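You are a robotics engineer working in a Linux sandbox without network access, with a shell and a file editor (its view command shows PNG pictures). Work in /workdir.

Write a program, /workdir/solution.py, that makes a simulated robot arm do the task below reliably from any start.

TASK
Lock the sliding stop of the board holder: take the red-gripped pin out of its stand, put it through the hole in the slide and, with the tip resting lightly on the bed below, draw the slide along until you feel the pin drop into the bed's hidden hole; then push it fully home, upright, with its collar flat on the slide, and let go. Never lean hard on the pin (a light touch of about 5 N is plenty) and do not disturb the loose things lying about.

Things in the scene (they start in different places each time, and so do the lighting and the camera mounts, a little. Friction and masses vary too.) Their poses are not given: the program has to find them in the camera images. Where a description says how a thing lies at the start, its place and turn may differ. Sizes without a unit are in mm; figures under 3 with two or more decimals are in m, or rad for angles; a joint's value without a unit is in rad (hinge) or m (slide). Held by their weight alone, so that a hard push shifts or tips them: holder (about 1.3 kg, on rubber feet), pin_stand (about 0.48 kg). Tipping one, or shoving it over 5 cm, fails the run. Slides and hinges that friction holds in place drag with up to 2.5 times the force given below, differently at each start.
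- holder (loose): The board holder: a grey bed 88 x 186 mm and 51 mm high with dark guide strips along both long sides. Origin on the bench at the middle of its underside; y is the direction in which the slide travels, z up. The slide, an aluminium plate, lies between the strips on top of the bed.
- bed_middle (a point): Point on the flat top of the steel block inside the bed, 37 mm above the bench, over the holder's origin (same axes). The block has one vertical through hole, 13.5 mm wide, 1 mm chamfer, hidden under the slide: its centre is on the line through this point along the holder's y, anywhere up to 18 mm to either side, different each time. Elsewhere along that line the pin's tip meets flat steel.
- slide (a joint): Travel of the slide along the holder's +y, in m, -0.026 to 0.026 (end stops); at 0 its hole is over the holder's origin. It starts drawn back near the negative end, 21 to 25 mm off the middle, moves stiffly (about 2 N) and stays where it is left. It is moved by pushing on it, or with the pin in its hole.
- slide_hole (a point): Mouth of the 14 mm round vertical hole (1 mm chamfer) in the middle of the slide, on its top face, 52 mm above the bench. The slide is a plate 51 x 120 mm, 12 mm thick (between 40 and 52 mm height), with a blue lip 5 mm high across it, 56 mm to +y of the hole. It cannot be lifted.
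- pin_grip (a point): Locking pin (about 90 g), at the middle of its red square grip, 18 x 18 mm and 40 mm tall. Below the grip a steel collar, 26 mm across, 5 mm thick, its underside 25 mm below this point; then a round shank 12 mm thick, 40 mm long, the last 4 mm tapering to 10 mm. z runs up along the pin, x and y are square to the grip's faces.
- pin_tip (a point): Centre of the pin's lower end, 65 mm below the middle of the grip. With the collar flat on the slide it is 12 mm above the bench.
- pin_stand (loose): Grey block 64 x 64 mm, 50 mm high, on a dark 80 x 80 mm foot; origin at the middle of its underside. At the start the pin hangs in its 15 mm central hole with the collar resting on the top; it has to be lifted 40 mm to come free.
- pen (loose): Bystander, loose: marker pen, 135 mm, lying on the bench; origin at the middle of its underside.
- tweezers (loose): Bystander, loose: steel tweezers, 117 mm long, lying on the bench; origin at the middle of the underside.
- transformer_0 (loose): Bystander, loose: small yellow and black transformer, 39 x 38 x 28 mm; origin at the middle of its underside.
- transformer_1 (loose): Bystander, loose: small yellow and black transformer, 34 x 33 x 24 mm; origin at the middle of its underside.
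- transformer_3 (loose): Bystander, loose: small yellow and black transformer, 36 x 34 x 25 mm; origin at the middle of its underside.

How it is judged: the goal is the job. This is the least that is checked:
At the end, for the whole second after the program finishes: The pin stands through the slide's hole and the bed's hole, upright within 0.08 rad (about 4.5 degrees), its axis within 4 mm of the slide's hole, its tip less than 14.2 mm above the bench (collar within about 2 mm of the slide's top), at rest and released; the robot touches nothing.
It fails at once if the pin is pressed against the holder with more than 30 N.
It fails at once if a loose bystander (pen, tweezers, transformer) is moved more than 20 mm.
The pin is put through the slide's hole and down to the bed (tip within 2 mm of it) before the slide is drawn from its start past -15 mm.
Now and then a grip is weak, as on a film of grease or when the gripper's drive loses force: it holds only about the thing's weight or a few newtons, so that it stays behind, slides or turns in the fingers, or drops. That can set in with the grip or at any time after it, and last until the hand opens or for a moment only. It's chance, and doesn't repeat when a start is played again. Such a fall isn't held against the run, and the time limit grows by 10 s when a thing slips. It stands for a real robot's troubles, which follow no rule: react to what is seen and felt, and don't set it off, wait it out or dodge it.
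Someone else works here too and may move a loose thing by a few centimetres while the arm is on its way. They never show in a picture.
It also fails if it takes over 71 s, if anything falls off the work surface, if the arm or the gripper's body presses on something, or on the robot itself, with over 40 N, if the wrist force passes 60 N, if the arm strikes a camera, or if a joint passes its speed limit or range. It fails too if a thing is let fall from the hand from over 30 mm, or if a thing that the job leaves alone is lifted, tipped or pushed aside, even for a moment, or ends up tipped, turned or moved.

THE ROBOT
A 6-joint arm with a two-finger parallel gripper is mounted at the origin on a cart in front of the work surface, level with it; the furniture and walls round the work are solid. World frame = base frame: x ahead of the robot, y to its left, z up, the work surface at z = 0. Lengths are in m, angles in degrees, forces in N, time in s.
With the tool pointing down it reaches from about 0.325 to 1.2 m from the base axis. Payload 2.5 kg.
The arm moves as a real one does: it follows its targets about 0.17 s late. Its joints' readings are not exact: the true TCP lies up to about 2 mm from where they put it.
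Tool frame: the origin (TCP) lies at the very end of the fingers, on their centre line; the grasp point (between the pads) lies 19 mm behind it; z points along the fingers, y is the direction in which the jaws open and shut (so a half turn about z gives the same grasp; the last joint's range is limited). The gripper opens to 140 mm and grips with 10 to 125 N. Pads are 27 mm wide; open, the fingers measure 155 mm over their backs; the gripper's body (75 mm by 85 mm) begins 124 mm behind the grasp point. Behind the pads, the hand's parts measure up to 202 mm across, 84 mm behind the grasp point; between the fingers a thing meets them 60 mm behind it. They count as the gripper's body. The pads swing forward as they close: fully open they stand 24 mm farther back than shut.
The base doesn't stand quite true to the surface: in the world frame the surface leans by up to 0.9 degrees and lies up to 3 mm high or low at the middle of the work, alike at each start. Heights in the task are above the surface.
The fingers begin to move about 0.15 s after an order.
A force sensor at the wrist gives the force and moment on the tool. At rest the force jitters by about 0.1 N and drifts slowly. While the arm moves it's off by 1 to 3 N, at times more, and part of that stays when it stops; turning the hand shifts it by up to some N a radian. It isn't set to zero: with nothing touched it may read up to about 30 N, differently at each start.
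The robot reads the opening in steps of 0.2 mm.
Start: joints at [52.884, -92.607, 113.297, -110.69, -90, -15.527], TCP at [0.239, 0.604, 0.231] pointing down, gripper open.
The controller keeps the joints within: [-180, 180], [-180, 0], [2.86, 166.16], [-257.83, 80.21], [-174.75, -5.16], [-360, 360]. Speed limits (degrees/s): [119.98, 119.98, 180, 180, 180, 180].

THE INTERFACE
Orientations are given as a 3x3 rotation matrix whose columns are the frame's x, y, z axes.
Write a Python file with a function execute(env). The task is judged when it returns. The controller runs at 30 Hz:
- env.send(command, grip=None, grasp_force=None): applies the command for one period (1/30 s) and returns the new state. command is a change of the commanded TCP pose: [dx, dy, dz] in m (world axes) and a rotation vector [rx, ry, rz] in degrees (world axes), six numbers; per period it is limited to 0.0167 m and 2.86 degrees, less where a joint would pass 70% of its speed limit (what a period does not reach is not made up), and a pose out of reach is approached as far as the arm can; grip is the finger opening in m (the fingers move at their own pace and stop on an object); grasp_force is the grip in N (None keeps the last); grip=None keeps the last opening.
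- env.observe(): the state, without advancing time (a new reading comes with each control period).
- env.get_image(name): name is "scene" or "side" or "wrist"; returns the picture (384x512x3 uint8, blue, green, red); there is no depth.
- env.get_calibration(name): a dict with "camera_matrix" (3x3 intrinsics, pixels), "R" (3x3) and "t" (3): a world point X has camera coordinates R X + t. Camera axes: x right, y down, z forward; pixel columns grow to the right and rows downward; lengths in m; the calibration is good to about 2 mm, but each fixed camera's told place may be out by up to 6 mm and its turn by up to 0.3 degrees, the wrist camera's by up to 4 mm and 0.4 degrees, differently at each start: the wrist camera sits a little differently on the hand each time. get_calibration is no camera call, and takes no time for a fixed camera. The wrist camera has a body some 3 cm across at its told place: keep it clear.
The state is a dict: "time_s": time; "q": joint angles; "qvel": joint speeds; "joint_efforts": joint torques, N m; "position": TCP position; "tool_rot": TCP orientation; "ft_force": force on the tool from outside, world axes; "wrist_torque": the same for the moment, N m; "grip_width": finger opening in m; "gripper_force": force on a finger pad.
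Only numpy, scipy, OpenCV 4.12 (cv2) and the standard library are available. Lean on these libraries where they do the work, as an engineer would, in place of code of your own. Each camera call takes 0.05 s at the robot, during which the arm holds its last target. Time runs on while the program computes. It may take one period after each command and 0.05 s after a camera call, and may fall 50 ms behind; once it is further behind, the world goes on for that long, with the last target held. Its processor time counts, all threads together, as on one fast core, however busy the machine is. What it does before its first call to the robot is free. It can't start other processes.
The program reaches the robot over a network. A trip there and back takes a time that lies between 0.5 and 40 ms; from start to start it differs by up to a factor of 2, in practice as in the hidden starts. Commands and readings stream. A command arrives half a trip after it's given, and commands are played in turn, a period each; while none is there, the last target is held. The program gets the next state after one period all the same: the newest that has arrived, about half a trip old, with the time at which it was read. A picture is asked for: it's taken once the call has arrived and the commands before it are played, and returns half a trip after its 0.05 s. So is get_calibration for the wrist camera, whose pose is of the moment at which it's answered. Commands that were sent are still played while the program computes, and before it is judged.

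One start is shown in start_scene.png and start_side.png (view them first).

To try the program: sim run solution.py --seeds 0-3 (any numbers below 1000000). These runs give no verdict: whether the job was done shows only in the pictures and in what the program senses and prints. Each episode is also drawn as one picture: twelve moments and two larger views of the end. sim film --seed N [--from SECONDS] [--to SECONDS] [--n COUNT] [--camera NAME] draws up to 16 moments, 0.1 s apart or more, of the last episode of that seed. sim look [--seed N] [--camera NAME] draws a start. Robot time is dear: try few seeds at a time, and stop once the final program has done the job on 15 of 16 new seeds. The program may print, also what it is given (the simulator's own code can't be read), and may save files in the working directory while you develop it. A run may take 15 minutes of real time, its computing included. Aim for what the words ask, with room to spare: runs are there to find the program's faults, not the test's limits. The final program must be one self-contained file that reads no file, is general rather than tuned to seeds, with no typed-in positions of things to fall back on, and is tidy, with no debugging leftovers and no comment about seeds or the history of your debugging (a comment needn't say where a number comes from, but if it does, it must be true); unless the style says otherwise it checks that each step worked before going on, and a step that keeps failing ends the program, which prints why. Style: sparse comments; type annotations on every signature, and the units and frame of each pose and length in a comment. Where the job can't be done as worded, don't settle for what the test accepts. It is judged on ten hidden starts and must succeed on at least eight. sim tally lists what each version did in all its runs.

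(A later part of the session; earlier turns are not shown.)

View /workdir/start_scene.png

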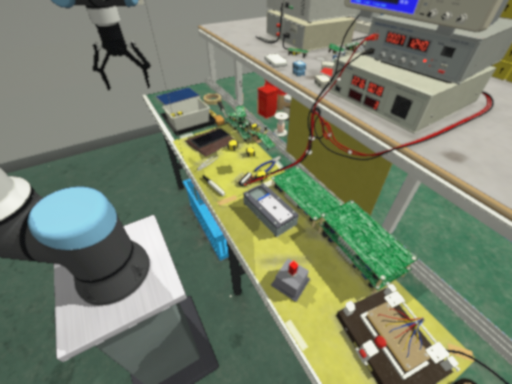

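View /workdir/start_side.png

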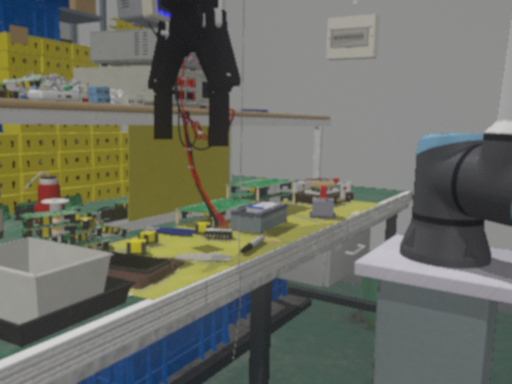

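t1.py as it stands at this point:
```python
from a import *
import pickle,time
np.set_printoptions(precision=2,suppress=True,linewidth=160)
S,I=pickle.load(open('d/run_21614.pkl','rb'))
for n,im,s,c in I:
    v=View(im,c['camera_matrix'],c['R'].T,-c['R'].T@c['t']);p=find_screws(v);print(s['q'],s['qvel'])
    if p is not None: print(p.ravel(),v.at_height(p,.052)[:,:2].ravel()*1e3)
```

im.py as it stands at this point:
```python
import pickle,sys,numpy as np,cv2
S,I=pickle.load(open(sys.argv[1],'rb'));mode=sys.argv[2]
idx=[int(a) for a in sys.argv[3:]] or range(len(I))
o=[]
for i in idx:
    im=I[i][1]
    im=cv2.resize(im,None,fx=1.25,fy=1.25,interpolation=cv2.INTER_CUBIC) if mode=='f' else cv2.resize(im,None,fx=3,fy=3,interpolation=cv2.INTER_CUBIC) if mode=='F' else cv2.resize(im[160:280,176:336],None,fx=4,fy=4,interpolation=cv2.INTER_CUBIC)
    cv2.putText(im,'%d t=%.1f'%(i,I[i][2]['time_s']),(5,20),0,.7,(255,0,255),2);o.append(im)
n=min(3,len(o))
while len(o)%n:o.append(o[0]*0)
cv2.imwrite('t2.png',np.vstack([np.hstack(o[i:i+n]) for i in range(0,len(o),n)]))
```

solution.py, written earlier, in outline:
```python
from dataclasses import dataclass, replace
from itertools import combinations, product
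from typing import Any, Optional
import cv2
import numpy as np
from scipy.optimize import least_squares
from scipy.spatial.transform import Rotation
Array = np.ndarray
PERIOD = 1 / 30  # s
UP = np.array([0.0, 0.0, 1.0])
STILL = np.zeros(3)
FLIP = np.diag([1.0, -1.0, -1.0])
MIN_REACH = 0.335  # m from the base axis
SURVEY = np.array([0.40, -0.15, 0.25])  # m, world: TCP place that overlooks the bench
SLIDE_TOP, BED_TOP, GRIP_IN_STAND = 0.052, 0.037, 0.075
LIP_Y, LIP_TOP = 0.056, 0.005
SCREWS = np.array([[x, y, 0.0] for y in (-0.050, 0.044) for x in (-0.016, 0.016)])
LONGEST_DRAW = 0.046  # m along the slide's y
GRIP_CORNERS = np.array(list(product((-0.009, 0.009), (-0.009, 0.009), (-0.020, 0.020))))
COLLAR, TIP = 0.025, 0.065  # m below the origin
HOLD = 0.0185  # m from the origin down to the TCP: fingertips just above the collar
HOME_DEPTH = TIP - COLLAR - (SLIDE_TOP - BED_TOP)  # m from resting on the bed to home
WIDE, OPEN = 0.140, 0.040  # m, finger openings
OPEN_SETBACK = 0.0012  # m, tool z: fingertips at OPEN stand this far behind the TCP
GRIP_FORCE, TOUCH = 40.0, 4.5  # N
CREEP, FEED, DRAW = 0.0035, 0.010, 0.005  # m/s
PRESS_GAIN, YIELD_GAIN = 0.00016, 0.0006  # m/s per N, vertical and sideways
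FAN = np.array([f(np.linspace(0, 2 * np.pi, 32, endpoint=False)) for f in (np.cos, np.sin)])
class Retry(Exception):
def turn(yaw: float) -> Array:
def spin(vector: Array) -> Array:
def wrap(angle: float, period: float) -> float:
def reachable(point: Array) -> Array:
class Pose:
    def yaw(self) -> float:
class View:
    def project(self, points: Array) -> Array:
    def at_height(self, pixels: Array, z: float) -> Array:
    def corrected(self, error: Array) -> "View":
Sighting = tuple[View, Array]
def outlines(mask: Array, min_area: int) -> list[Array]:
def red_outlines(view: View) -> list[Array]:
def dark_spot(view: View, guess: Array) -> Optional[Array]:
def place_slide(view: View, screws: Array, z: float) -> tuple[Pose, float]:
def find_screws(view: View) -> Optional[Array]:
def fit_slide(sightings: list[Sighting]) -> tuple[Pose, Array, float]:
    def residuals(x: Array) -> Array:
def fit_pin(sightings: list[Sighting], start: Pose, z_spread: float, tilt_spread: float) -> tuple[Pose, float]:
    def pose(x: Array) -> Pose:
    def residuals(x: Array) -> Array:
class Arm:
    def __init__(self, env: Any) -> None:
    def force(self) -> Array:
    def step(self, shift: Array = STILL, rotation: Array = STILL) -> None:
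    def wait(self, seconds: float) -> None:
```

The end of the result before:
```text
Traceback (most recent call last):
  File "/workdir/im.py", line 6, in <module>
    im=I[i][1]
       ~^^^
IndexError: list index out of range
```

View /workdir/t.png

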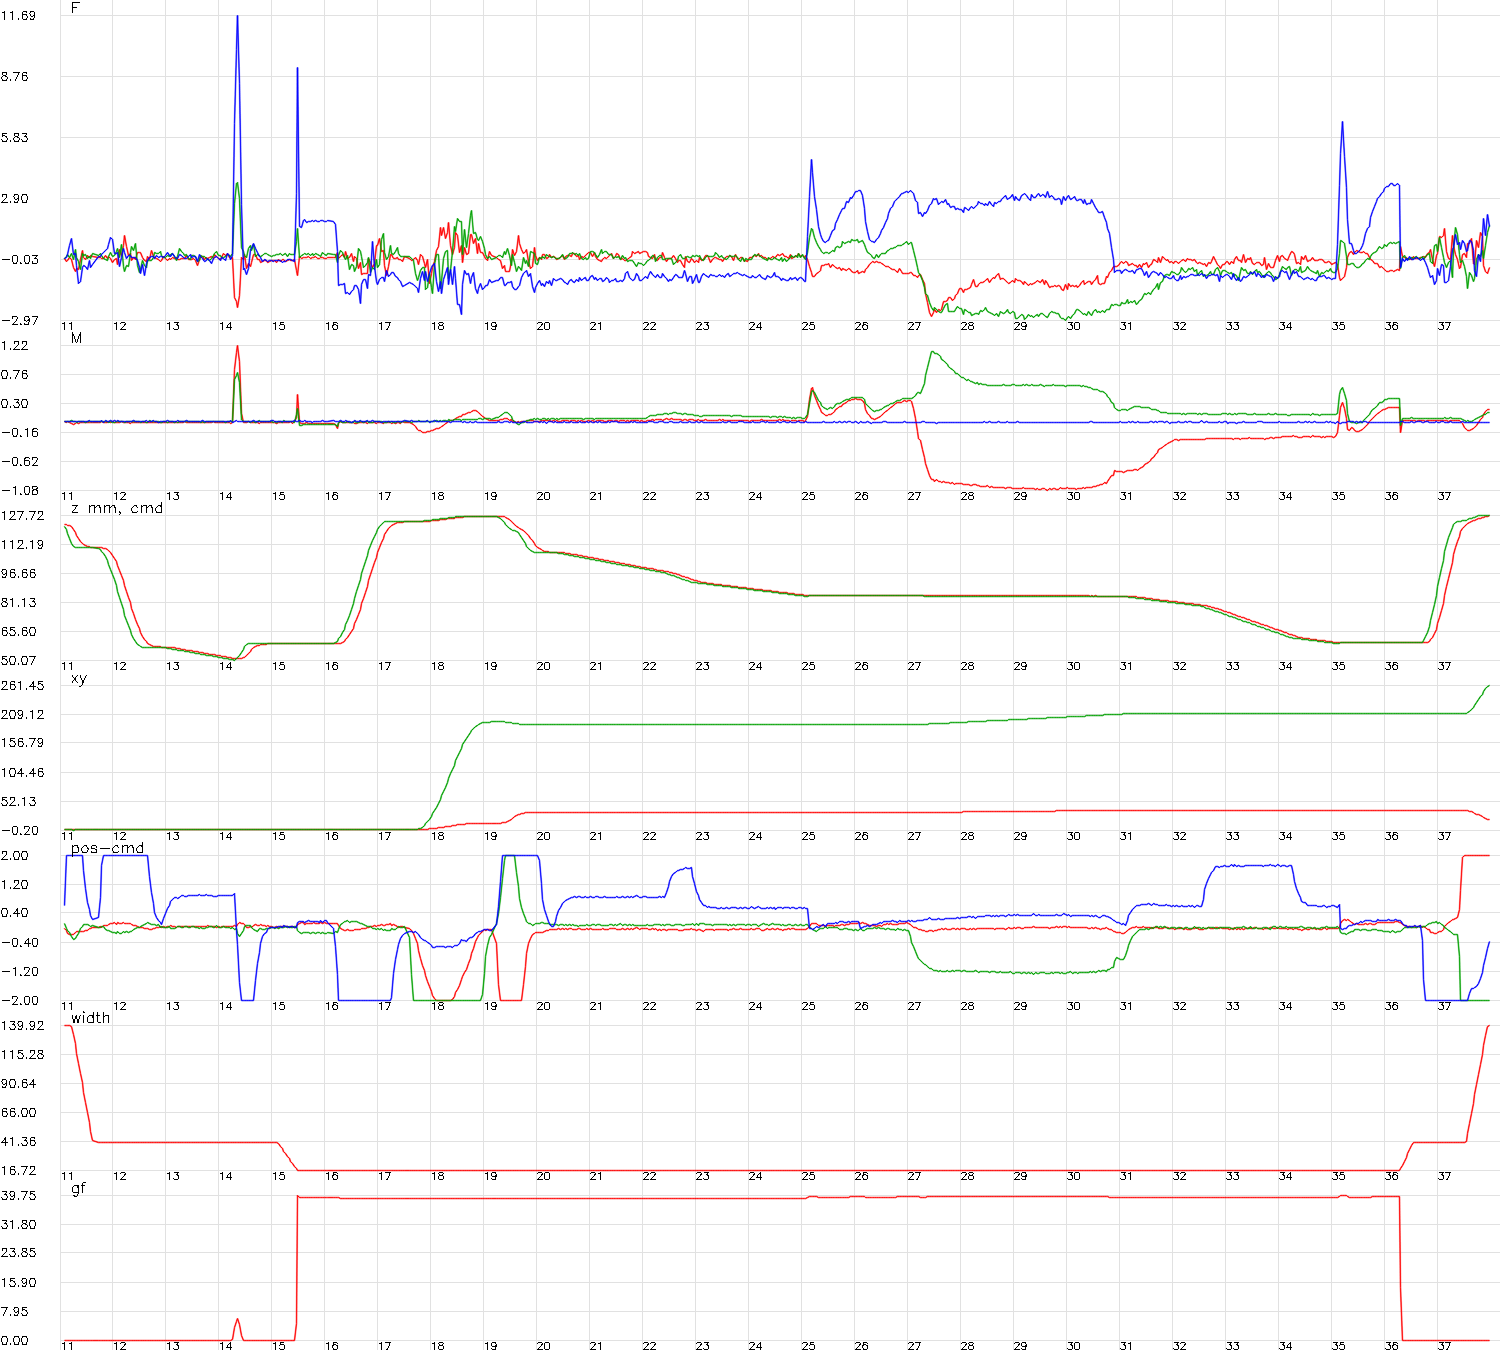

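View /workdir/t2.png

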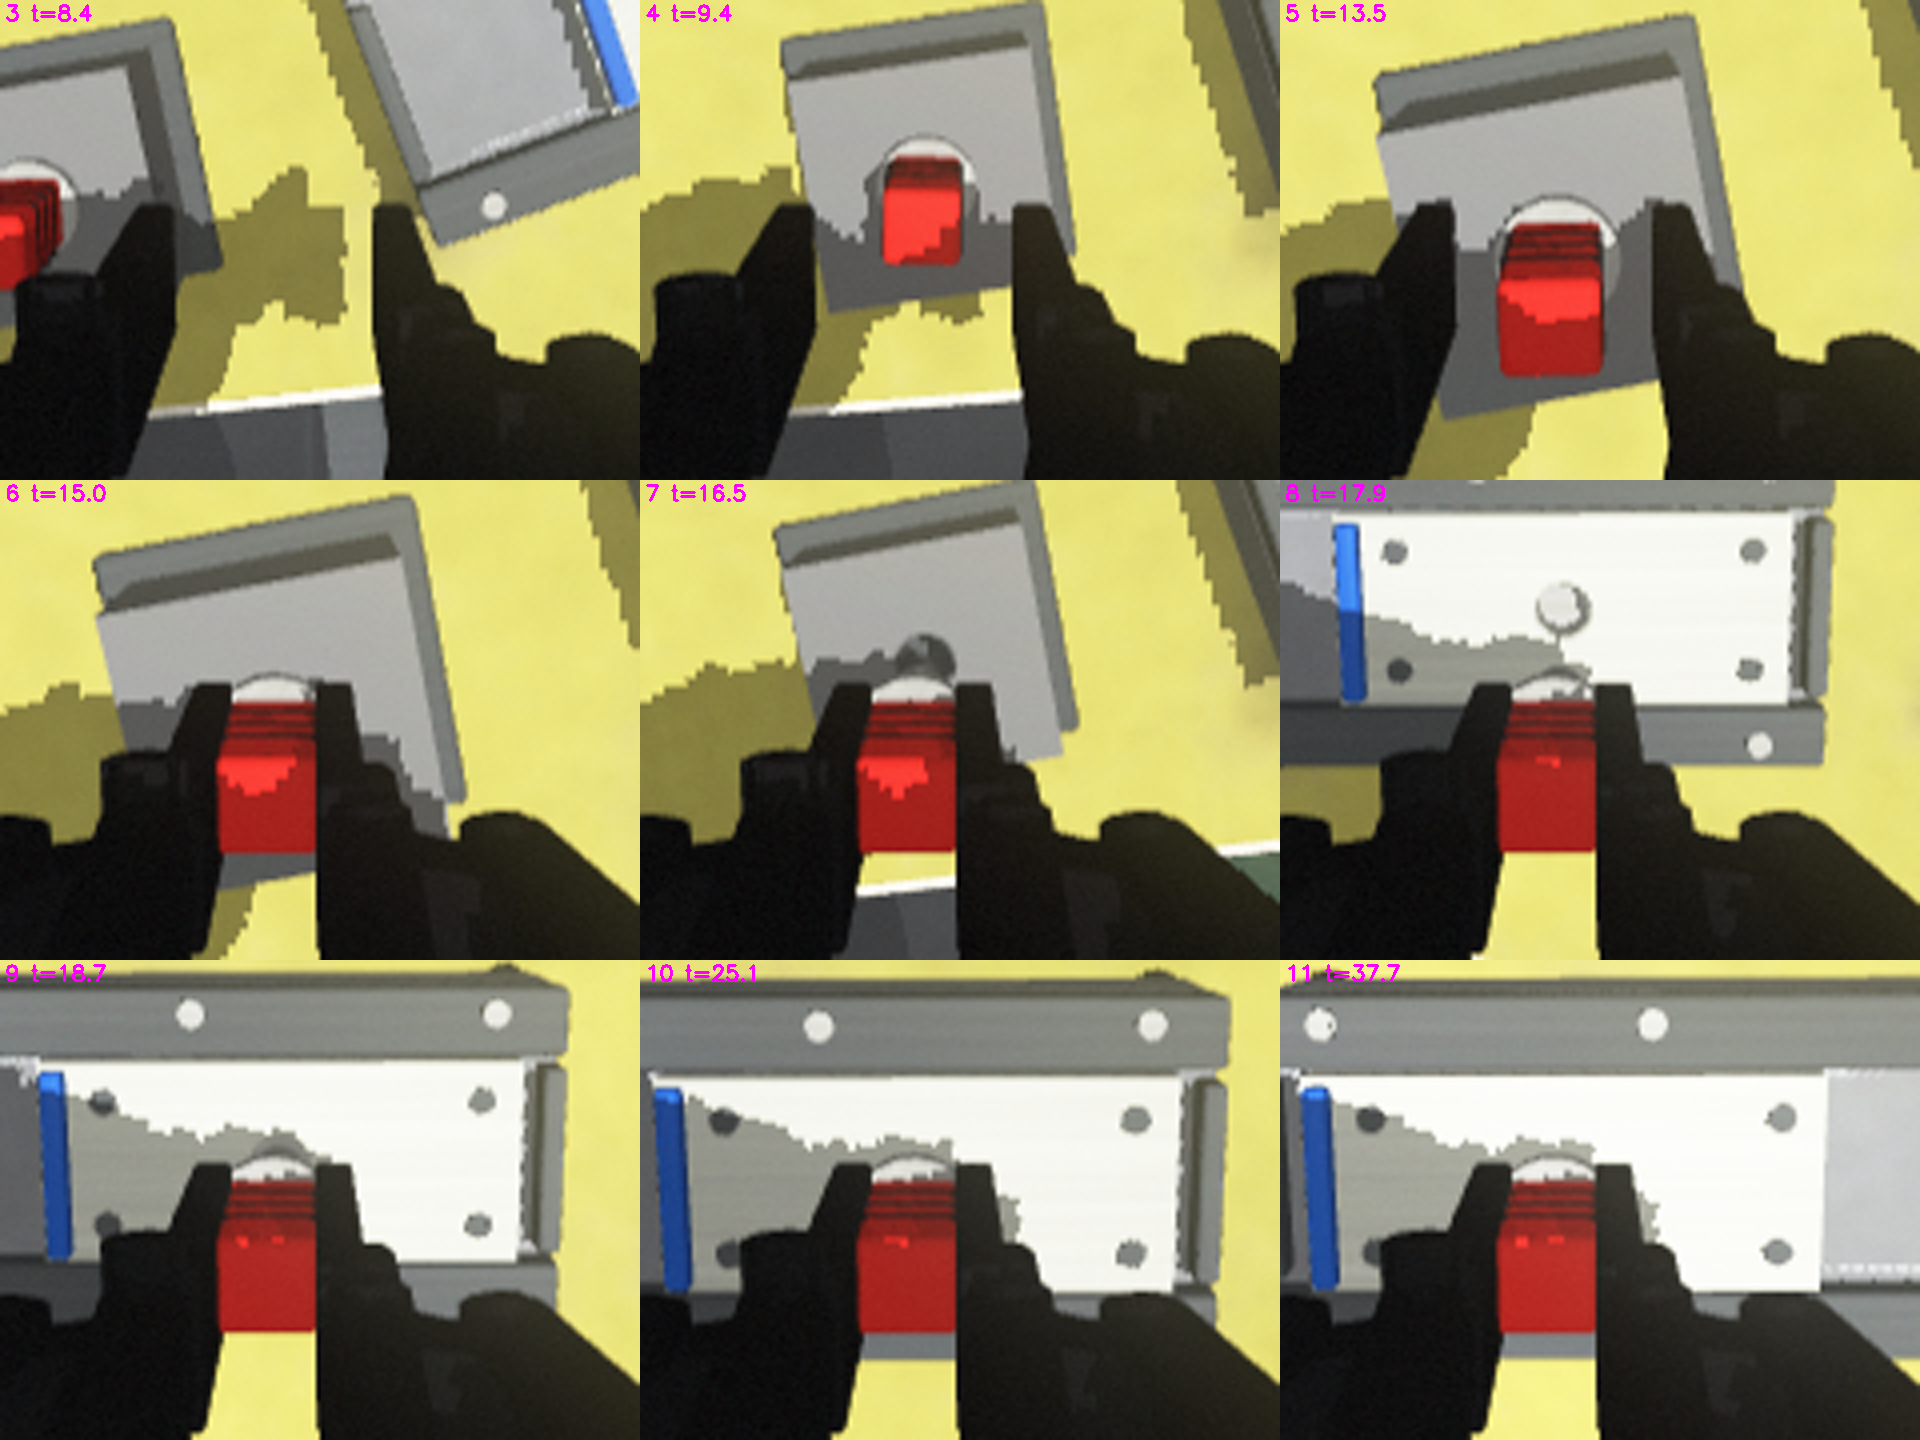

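```bash
cd /workdir; cat > t1.py <<'E'
from solution import *
import solution as so, pickle
np.set_printoptions(precision=2,suppress=True,linewidth=160)
def load(f):
    S,I=pickle.load(open(f,'rb'))
    return [(View(im,c['camera_matrix'],-c['R'].T@c['t'],c['R'].T),s) for n,im,s,c in I]
for f,t0,t1,bed in (('21614',0,19,.0852),('11865',4.5,21,.0852),('11173',4.5,21,None)):
    L=load(f'd/run_{f}.pkl');O=[(v,find_screws(v)) for v,s in L if t0<s['time_s']<t1];O=[o for o in O if o[1] is not None]
    def res(x):
        P=np.array([[a,b,0] for b in (-.003-x[13],-.003+x[13]) for a in (-x[12],x[12])])
        sc=x[:3]+P@(spin(np.r_[x[4:6],0])@turn(x[3])).T
        return np.r_[np.nan_to_num([v.corrected(x[6:12]).project(sc)-p for v,p in O]).ravel()/.15,x[4:6]/.01,x[6:9]/.003,x[9:12]/.005]
    st,_=place_slide(*O[-1],.052)
    o=least_squares(res,np.r_[st.pos,st.yaw,np.zeros(8),.016,.047],x_scale=.001);print(len(O),o.x*1e3,2*o.cost,'\n',np.sqrt(np.diag(np.linalg.inv(o.jac.T@o.jac)))*1e3)
E
python3 t1.py; sim run dev.py --seeds 4-9 | grep -v "DBG \(survey\|slide\)"
```

```text
8 [ 467.11 -284.47   54.91  267.69   -8.47   -6.64    2.16   -2.34   -0.5    -2.78    1.24    7.83   16.     47.19] 53.50193366601853 
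 [0.09 0.09 3.   0.8  2.58 3.97 0.28 0.66 2.94 0.85 0.85 0.35 0.03 0.05]
6 [ 433.75 -166.47   53.6  -247.84   -2.2    -8.89   -0.5    -2.84   -0.66   -1.15   -3.68    1.71   15.99   47.04] 19.570561291044555 
 [0.08 0.08 3.04 0.92 4.45 5.67 0.87 1.15 2.95 3.24 2.79 0.52 0.04 0.08]
8 [ 473.23 -163.04   54.82   48.09   -4.13   -2.04   -2.48   -0.46   -0.07   -1.68    7.75    6.31   16.01   47.16] 47.930332668857524 
 [0.08 0.08 3.01 0.84 4.28 6.04 0.75 1.03 2.94 2.74 2.38 0.82 0.03 0.06]
seed 4: ran (41.14 s, 0.14 s of it while the program computed)
  peaks (forces smoothed over 0.04 s; joint_speed as a share of its limit): {'wrist_N': 10.13, 'joint_speed': 0.55}
  printed:
    DBG cal [ 0.485  -0.1319  0.0506] -0.2435678114684654 [ 0.0005  0.0003  0.0001 -0.0005  0.0001 -0.0001] 0.45272302647302903 0
    DBG cal [ 0.4842 -0.1317  0.0507] -0.2451267377151239 [-0.0007  0.0005  0.0001 -0.0018  0.002   0.0011] 1.5230634285034106 0
    DBG pin [ 0.4281 -0.2938  0.0745] 0.739701831215072 0.4155154455669028 8.9
    DBG rise [0.     0.     0.0022]
    DBG slip -0.00028414033740670197 [-0.0005 -0.0006]
    DBG slip -0.0002962335267547578 [-0.0005 -0.0006]
    DBG bed [-0.      0.     -0.0149] [-0.7721  0.6059  4.2169] 22.65
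    DBG drop 0.03883333333333338 [-0.2343 -1.9217  1.3731] 31.3167
    DBG home 0.0002716581098736459 [-1.0049  0.5321  4.4276] 36.55
    DBG pin [ 0.4927 -0.0939  0.0755] -0.2159439629107594 0.7855875811866171 39.6917
    DBG tilted [ 0.4925 -0.094   0.075 ] [0.0513 0.0284 0.9983] 0.6612507509701467
    DBG end [-0.0016  0.0007  0.022 ]
    The slide is locked after 39.7 s.
    log d/run_17147.pkl
seed 5: ran (44.65 s, 0.07 s of it while the program computed)
  peaks (forces smoothed over 0.04 s; joint_speed as a share of its limit): {'wrist_N': 8.49, 'joint_speed': 0.55}
  printed:
    DBG cal [ 0.49   -0.3018  0.0541] -0.12815356956910656 [ 0.0002  0.0017  0.0003 -0.0025 -0.0012 -0.0001] 1.6987236111533806 0
    DBG cal [ 0.4886 -0.3011  0.0544] -0.13154587819556565 [-0.0021  0.0022  0.0004 -0.0034  0.0015  0.0037] 5.25164237448792 0
    DBG pin [ 0.4731 -0.0765  0.0702] 0.6774129520064972 0.461967063852043 11.2167
    DBG rise [0.     0.     0.0047]
    DBG slip -0.0003633084525064556 [-0.0005 -0.0007]
    DBG slip 0.0016254441694223132 [-0.0005  0.0032]
    DBG bed [-0.0004  0.0002 -0.0212] [-0.9371  0.8005  4.1355] 26.7833
    DBG drop 0.0355 [ 0.0338 -2.877   1.1922] 34.7833
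    DBG home 0.0003610691576940578 [-0.6765  0.6602  4.3669] 40.0167
    DBG pin [ 0.4922 -0.2655  0.0807] -0.07277043394856883 0.4506499494734948 43.2
    DBG end [-0.0009  0.0013  0.0215]
    The slide is locked after 43.2 s.
    log d/run_12040.pkl
seed 6: ran (41.56 s, 0.07 s of it while the program computed)
  peaks (forces smoothed over 0.04 s; joint_speed as a share of its limit): {'wrist_N': 9.55, 'joint_speed': 0.55}
  printed:
    DBG cal [ 0.4571 -0.0335  0.0561] -0.06995042646638301 [-0.0012 -0.0004 -0.0001  0.0008 -0.0011  0.0005] 0.9434711721785202 0
    DBG cal [ 0.4569 -0.034   0.0561] -0.07181773752066511 [-0.0012  0.0002  0.      0.0015 -0.0002  0.0021] 1.625346883816761 0
    DBG pin [ 0.4983 -0.1941  0.0784] 1.030283345870461 0.5358030961198998 8.9333
    DBG rise [-0.     -0.     -0.0022]
    DBG slip -0.000269180078356579 [-0.0005 -0.0006]
    DBG slip -0.0002720552821095512 [-0.0005 -0.0006]
    DBG bed [-0.0001  0.0001 -0.0169] [-0.8534  0.2685  4.4299] 24.325
    DBG drop 0.03266666666666662 [-0.0512 -3.2709  1.3847] 31.725
    DBG home 0.0002582218736595157 [-0.7883  0.1682  4.4701] 36.925
    DBG pin [ 0.4585 -0.0014  0.0759] -0.06591239086856075 0.4075015866865906 40.1
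    DBG end [-0.001   0.0009  0.022 ]
    The slide is locked after 40.1 s.
    log d/run_11383.pkl
seed 7: ran (40.08 s, 0.06 s of it while the program computed)
  peaks (forces smoothed over 0.04 s; joint_speed as a share of its limit): {'wrist_N': 11.34, 'joint_speed': 0.55}
  printed:
    DBG cal [ 0.4657 -0.2682  0.0569] -0.15979156769720354 [ 0.0019 -0.0008 -0.0002 -0.0002  0.0017  0.0014] 1.3675318115747703 0
    DBG cal [ 0.4647 -0.2667  0.0563] -0.16442184803721285 [ 0.0001 -0.0017 -0.0003 -0.0033  0.0009  0.0059] 4.862995241178499 0
    DBG pin [ 0.4814 -0.0009  0.0745] -0.04469847892828524 0.37939779132096846 9.2
    DBG rise [-0.     -0.     -0.0002]
    DBG slip -0.00026040876787516987 [-0.0005 -0.0006]
    DBG slip -0.0002573003413932351 [-0.0005 -0.0006]
    DBG bed [-0.      0.     -0.0168] [-0.5004  0.7639  4.2525] 24.6167
    DBG drop 0.02366666666666665 [-0.077  -1.6022  0.7147] 30.2833
    DBG home 0.00029479298542117727 [-0.745   0.5282  4.5009] 35.4833
    DBG pin [ 0.4685 -0.243   0.0782] -0.1273011570219122 0.40271977585171786 38.625
    DBG end [-0.0002  0.0011  0.0221]
    The slide is locked after 38.6 s.
    log d/run_10689.pkl
seed 8: ran (46.78 s, 0.07 s of it while the program computed)
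  peaks (forces smoothed over 0.04 s; joint_speed as a share of its limit): {'wrist_N': 9.22, 'joint_speed': 0.58}; upsets: ['holder was moved 16 mm at 4.3 s']
  printed:
    DBG cal [ 0.482  -0.0692  0.0546] 0.17322435326410351 [-0.0112  0.0065  0.0013 -0.003  -0.0124 -0.002 ] 28.039878312705596 0
    DBG cal [ 0.499  -0.0728  0.0565] 0.1648073947828735 [ 0.0276  0.0161  0.0033  0.0554 -0.0907 -0.0084] 731.5654080345195 0
    DBG cal [ 0.4993 -0.0728  0.0542] 0.17317125737560643 [ 0.0004 -0.0006 -0.0001  0.0007  0.0001  0.    ] 0.41747479901835227 0
    DBG cal [ 0.4993 -0.0728  0.0542] 0.17241043387728164 [ 0.0005 -0.0007 -0.0001  0.0003 -0.0001 -0.0002] 3.8656053111398414 0
    DBG pin [ 0.4083 -0.2982  0.0778] 0.8112440937774626 0.43548956792071636 13.3417
    DBG rise [-0.     -0.     -0.0009]
    DBG slip 0.001874244023215732 [0.0001 0.0041]
    DBG slip 0.0017784933102572842 [-0.0001  0.0039]
    DBG bed [-0.      0.     -0.0177] [-0.5809  0.3684  4.3459] 28.9083
    DBG drop 0.035833333333333335 [ 0.7518 -2.9671  1.2213] 37.0417
    DBG home 0.00037422331581549173 [-0.7534  0.3146  4.3833] 42.175
    DBG pin [ 0.4925 -0.0375  0.0745] 0.16648649598248355 0.36028321087735643 45.325
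    DBG end [-0.0008  0.0011  0.0212]
    The slide is locked after 45.3 s.
    log d/run_19647.pkl
seed 9: ran (14.97 s)
  peaks (forces smoothed over 0.04 s; joint_speed as a share of its limit): {'wrist_N': 1.46, 'joint_speed': 0.55}
  printed:
    At 3.4 s: no upright pin is in sight.
    At 5.6 s: no upright pin is in sight.
    At 7.8 s: no upright pin is in sight.
    At 10.1 s: no upright pin is in sight.
    At 12.3 s: no upright pin is in sight.
    Giving up: the job kept failing.
    log d/run_99421.pkl
seed 4 drawn, picture: /workdir/pics/film_13_4.png
seed 5 drawn, picture: /workdir/pics/film_13_5.png
seed 6 drawn, picture: /workdir/pics/film_13_6.png
seed 7 drawn, picture: /workdir/pics/film_13_7.png
seed 8 drawn, picture: /workdir/pics/film_13_8.png
seed 9 drawn, picture: /workdir/pics/film_13_9.png
6 run
```

```bash
cd /workdir; python3 im.py d/run_99421.pkl F 0; cat > t1.py <<'E'
from solution import *
import solution as so, pickle
np.set_printoptions(precision=3,suppress=True,linewidth=160)
def load(f):
    S,I=pickle.load(open(f,'rb'))
    return [(View(im,c['camera_matrix'],-c['R'].T@c['t'],c['R'].T),s) for n,im,s,c in I]
if __name__=='__main__':
  v=load('d/run_99421.pkl')[0][0]
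  for o in red_outlines(v):
    flat=v.at_height(o,.075);print(o.mean(0),np.ptp(flat,axis=0),fit_pin([(v,o)],Pose(flat.mean(0),np.eye(3)),.005,.005)[1])
    c=o.mean(0).astype(int);print(v.image[c[1],c[0]-12:c[0]+12].T)
E
python3 t1.py
```

View /workdir/t2.png

```text
[497.229 166.914] [0.008 0.02  0.   ] 2.459759466452916
[[146 150 150 148 143  68  28  31  30  34  47  54  58  58  57  59  60  59  60  65 141 151 150 146]
 [232 233 232 232 229  76  41  42  41  46  57  65  68  68  68  68  70  68  70  79 202 232 232 230]
 [234 235 234 234 232 109  87  95 102 134 175 202 208 210 209 209 210 210 212 214 222 235 234 232]]
[145.809 144.128] [0.016 0.019 0.   ] 1.5016661250555616
[[194 197 197 198 199 196 110  65  69  69  72  71  74  74  71  75  77  73  72  57  48  47  48  48]
 [203 204 205 206 207 205 127  90  94  92  96  95  98  98  96  99 102  97  95  80  73  72  74  72]
 [205 206 206 207 206 205 186 241 243 243 244 244 245 245 245 246 246 246 241 199 102 102 102  87]]
[79.228 63.915] [0.146 0.038 0.   ] 19.66927030326321
[[ 46  43  43  59  50  51  50  42  52 126 125  63  50  52  49  45  53 150 144  99 141 225 240 243]
 [ 69  67  68  77  73  73  70  66  81 234 233  80  73  74  71  67  81 236 196 151 166 233 245 247]
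 [ 71  68  69  70  72  73  69  64  79 234 234 147 183 194 180 141  91 235 145  98 152 234 246 248]]
```

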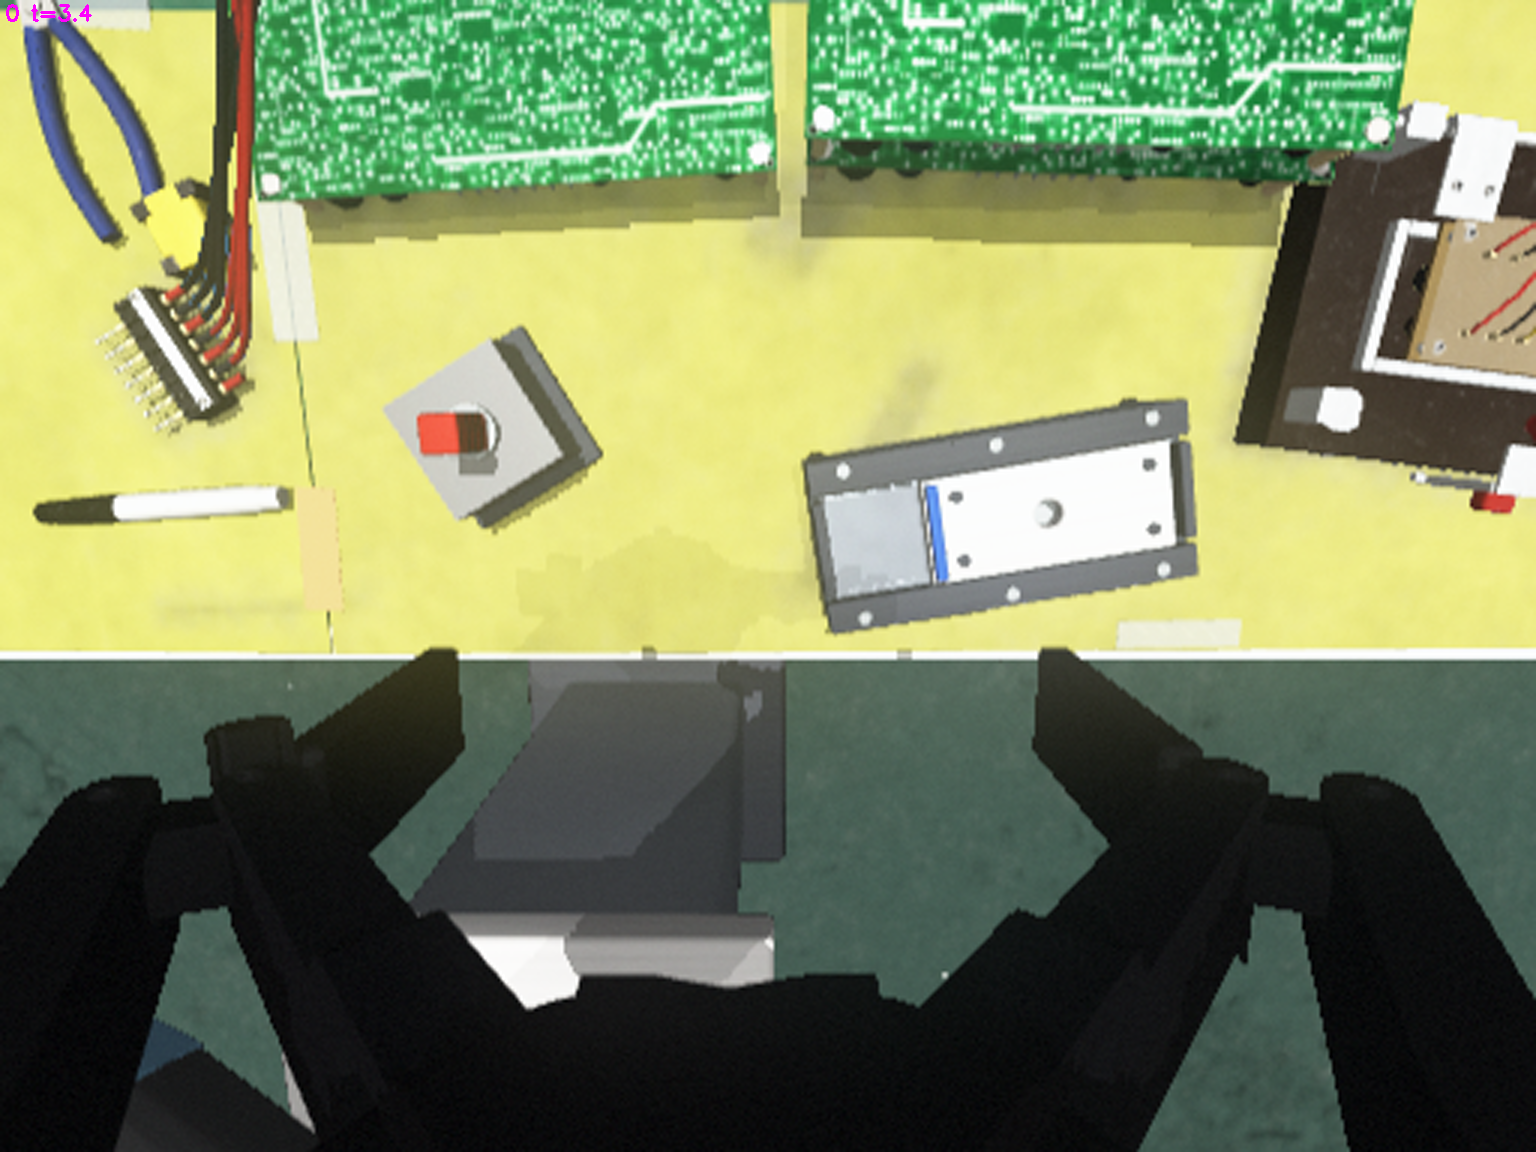

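```bash
cd /workdir; cat > t2.py <<'E'
from t1 import *
import glob
def mk(a,b,up):
    def f(view):
        im=view.image if up==1 else cv2.resize(view.image,None,fx=up,fy=up)
        B,G,R=cv2.split(im.astype(np.float32));O=np.maximum(B,G)
        m=((R>a*O)&(R>O+b)).astype(np.uint8)
        return [(o+.5)/up-.5 for o in outlines(cv2.morphologyEx(m,cv2.MORPH_CLOSE,np.ones((2*up+1,)*2,np.uint8)),50*up*up)]
    return f
runs={}
for f in sorted(glob.glob('d/run_1*.pkl')):
    S,I=pickle.load(open(f,'rb'));L=load(f);n=len(L)
    cal=[(v,find_screws(v)) for v,s in L[:n-8]][-3:];sl,err,_=fit_slide(cal)
    t=np.array([s['time_s'] for s in S]);z=np.array([s['position'][2] for s in S])
    zt=z[(t>L[n-6][1]['time_s'])&(t<L[n-5][1]['time_s'])].min(); zh=z[t>L[n-3][1]['time_s']].min()
    runs[f]=([v.corrected(err) for v,s in L],L[n-5][1]['position'],zt,zh,sl)
for a,b,up in ((1.6,22,1),(1.28,20,1),(1.28,20,2),(1.2,16,2)):
    ro=mk(a,b,up);print(a,b,up)
    for f,(V,p,zt,zh,sl) in runs.items():
        out=[]
        for vs,g in ((V[:1],p+[0,0,.0185]),(V[-8:-6],p+[0,0,.0185]),(V[-2:],None)):
            if g is None: g=place_slide(vs[0],find_screws(vs[0]),sl.pos[2])[0].pos+[0,0,.025]
            sg=[(v,min(ro(v),key=lambda o:np.linalg.norm(o.mean(0)-v.project(g)))) for v in vs]
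            pin,m=fit_pin(sg,Pose(g,np.eye(3)),.02 if len(vs)>1 else .005,.002);out.append((pin.pos-g,m,pin.pos[2]))
        # offsets: vision z minus touch z
        print(f[6:11],'%.2f %.2f %.2f'%tuple(o[1] for o in out),'pin-touch %.1f  endpin-touch %.1f slide-touch %.1f'%((out[1][2]-.025-.0012-zt)*1e3,(out[2][2]-.0185-zh)*1e3,(sl.pos[2]+.0065-zh)*1e3),out[1][0][:2]*1e3,out[2][0][:2]*1e3)
    v=load('d/run_99421.pkl')[0][0];print([round(fit_pin([(v,o)],Pose(v.at_height(o,.075).mean(0),np.eye(3)),.005,.005)[1],2) for o in ro(v)])
E
python3 t2.py
```

```text
1.6 22 1
10689 0.40 0.38 0.40 pin-touch 0.3  endpin-touch -0.4 slide-touch 2.5 [-0.151  0.081] [-0.169  1.078]
11173 0.21 0.33 0.38 pin-touch 1.5  endpin-touch -0.9 slide-touch 3.2 [-0.181  0.077] [-1.077  0.818]
11383 0.50 0.54 0.41 pin-touch 2.3  endpin-touch 1.8 slide-touch 4.8 [-0.111  0.116] [-1.016  0.895]
11865 0.35 0.52 0.41 pin-touch -2.0  endpin-touch -2.1 slide-touch 0.8 [-0.101  0.158] [-0.355  1.159]
12040 0.46 0.46 0.45 pin-touch -4.6  endpin-touch -3.3 slide-touch 0.1 [-0.106  0.064] [-0.905  1.296]
17147 0.36 0.42 0.79 pin-touch -2.1  endpin-touch -4.3 slide-touch -1.8 [-0.105  0.134] [-1.331  0.868]
19647 0.35 0.46 0.36 pin-touch 1.0  endpin-touch -1.6 slide-touch 2.2 [-0.093  0.15 ] [-0.813  1.138]
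[2.46, 1.5, 19.67]
1.28 20 1
10689 0.29 0.44 0.41 pin-touch 1.0  endpin-touch -0.4 slide-touch 2.5 [-0.01 -0.05] [-0.222  0.919]
11173 0.33 0.32 0.40 pin-touch 1.9  endpin-touch -1.4 slide-touch 3.2 [ 0.096 -0.22 ] [-0.968  0.768]
11383 0.49 0.49 0.40 pin-touch 3.0  endpin-touch 1.5 slide-touch 4.8 [-0.044  0.24 ] [-1.009  0.919]
11865 0.44 0.52 0.41 pin-touch -1.4  endpin-touch -2.7 slide-touch 0.8 [0.034 0.136] [-0.312  1.218]
12040 0.39 0.37 0.37 pin-touch -3.3  endpin-touch -4.2 slide-touch 0.1 [ 0.195 -0.054] [-0.947  1.138]
17147 0.39 0.43 0.45 pin-touch -2.2  endpin-touch -4.5 slide-touch -1.8 [-0.218  0.254] [-0.924  1.076]
19647 0.37 0.41 0.39 pin-touch 1.3  endpin-touch -2.1 slide-touch 2.2 [-0.039  0.35 ] [-0.796  1.129]
[2.49, 0.5, 19.71]
1.28 20 2
10689 0.36 0.36 0.35 pin-touch 1.0  endpin-touch -0.0 slide-touch 2.5 [-0.008 -0.04 ] [-0.187  1.004]
11173 0.23 0.34 0.37 pin-touch 2.2  endpin-touch -0.5 slide-touch 3.2 [ 0.056 -0.274] [-1.012  0.809]
11383 0.46 0.48 0.39 pin-touch 3.2  endpin-touch 2.0 slide-touch 4.8 [-0.048  0.123] [-0.966  0.922]
11865 0.40 0.58 0.38 pin-touch -1.1  endpin-touch -2.6 slide-touch 0.8 [0.043 0.08 ] [-0.41   1.088]
12040 0.39 0.44 0.42 pin-touch -2.4  endpin-touch -3.4 slide-touch 0.1 [ 0.152 -0.101] [-0.761  1.274]
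17147 0.35 0.41 0.39 pin-touch -2.4  endpin-touch -4.1 slide-touch -1.8 [-0.211  0.215] [-0.948  1.002]
19647 0.30 0.40 0.35 pin-touch 1.3  endpin-touch -1.2 slide-touch 2.2 [0.002 0.268] [-0.679  1.208]
[2.49, 0.46, 4.12, 19.75]
1.2 16 2
10689 0.38 0.37 0.40 pin-touch 1.5  endpin-touch 0.0 slide-touch 2.5 [ 0.162 -0.134] [-0.1    0.984]
11173 0.27 0.35 0.36 pin-touch 2.6  endpin-touch -0.5 slide-touch 3.2 [ 0.033 -0.378] [-0.953  0.832]
11383 0.47 0.45 0.39 pin-touch 3.4  endpin-touch 2.0 slide-touch 4.8 [0.051 0.123] [-1.025  0.943]
11865 0.35 0.56 0.37 pin-touch -0.6  endpin-touch -2.4 slide-touch 0.8 [0.1   0.092] [-0.33   1.148]
12040 0.41 0.39 0.40 pin-touch -2.2  endpin-touch -3.2 slide-touch 0.1 [ 0.233 -0.134] [-0.708  1.313]
17147 0.34 0.43 0.38 pin-touch -2.2  endpin-touch -4.2 slide-touch -1.8 [-0.181  0.206] [-1.021  0.982]
19647 0.27 0.38 0.35 pin-touch 1.7  endpin-touch -0.8 slide-touch 2.2 [0.096 0.443] [-0.545  1.305]
[2.46, 0.35, 4.07, 19.71]
```

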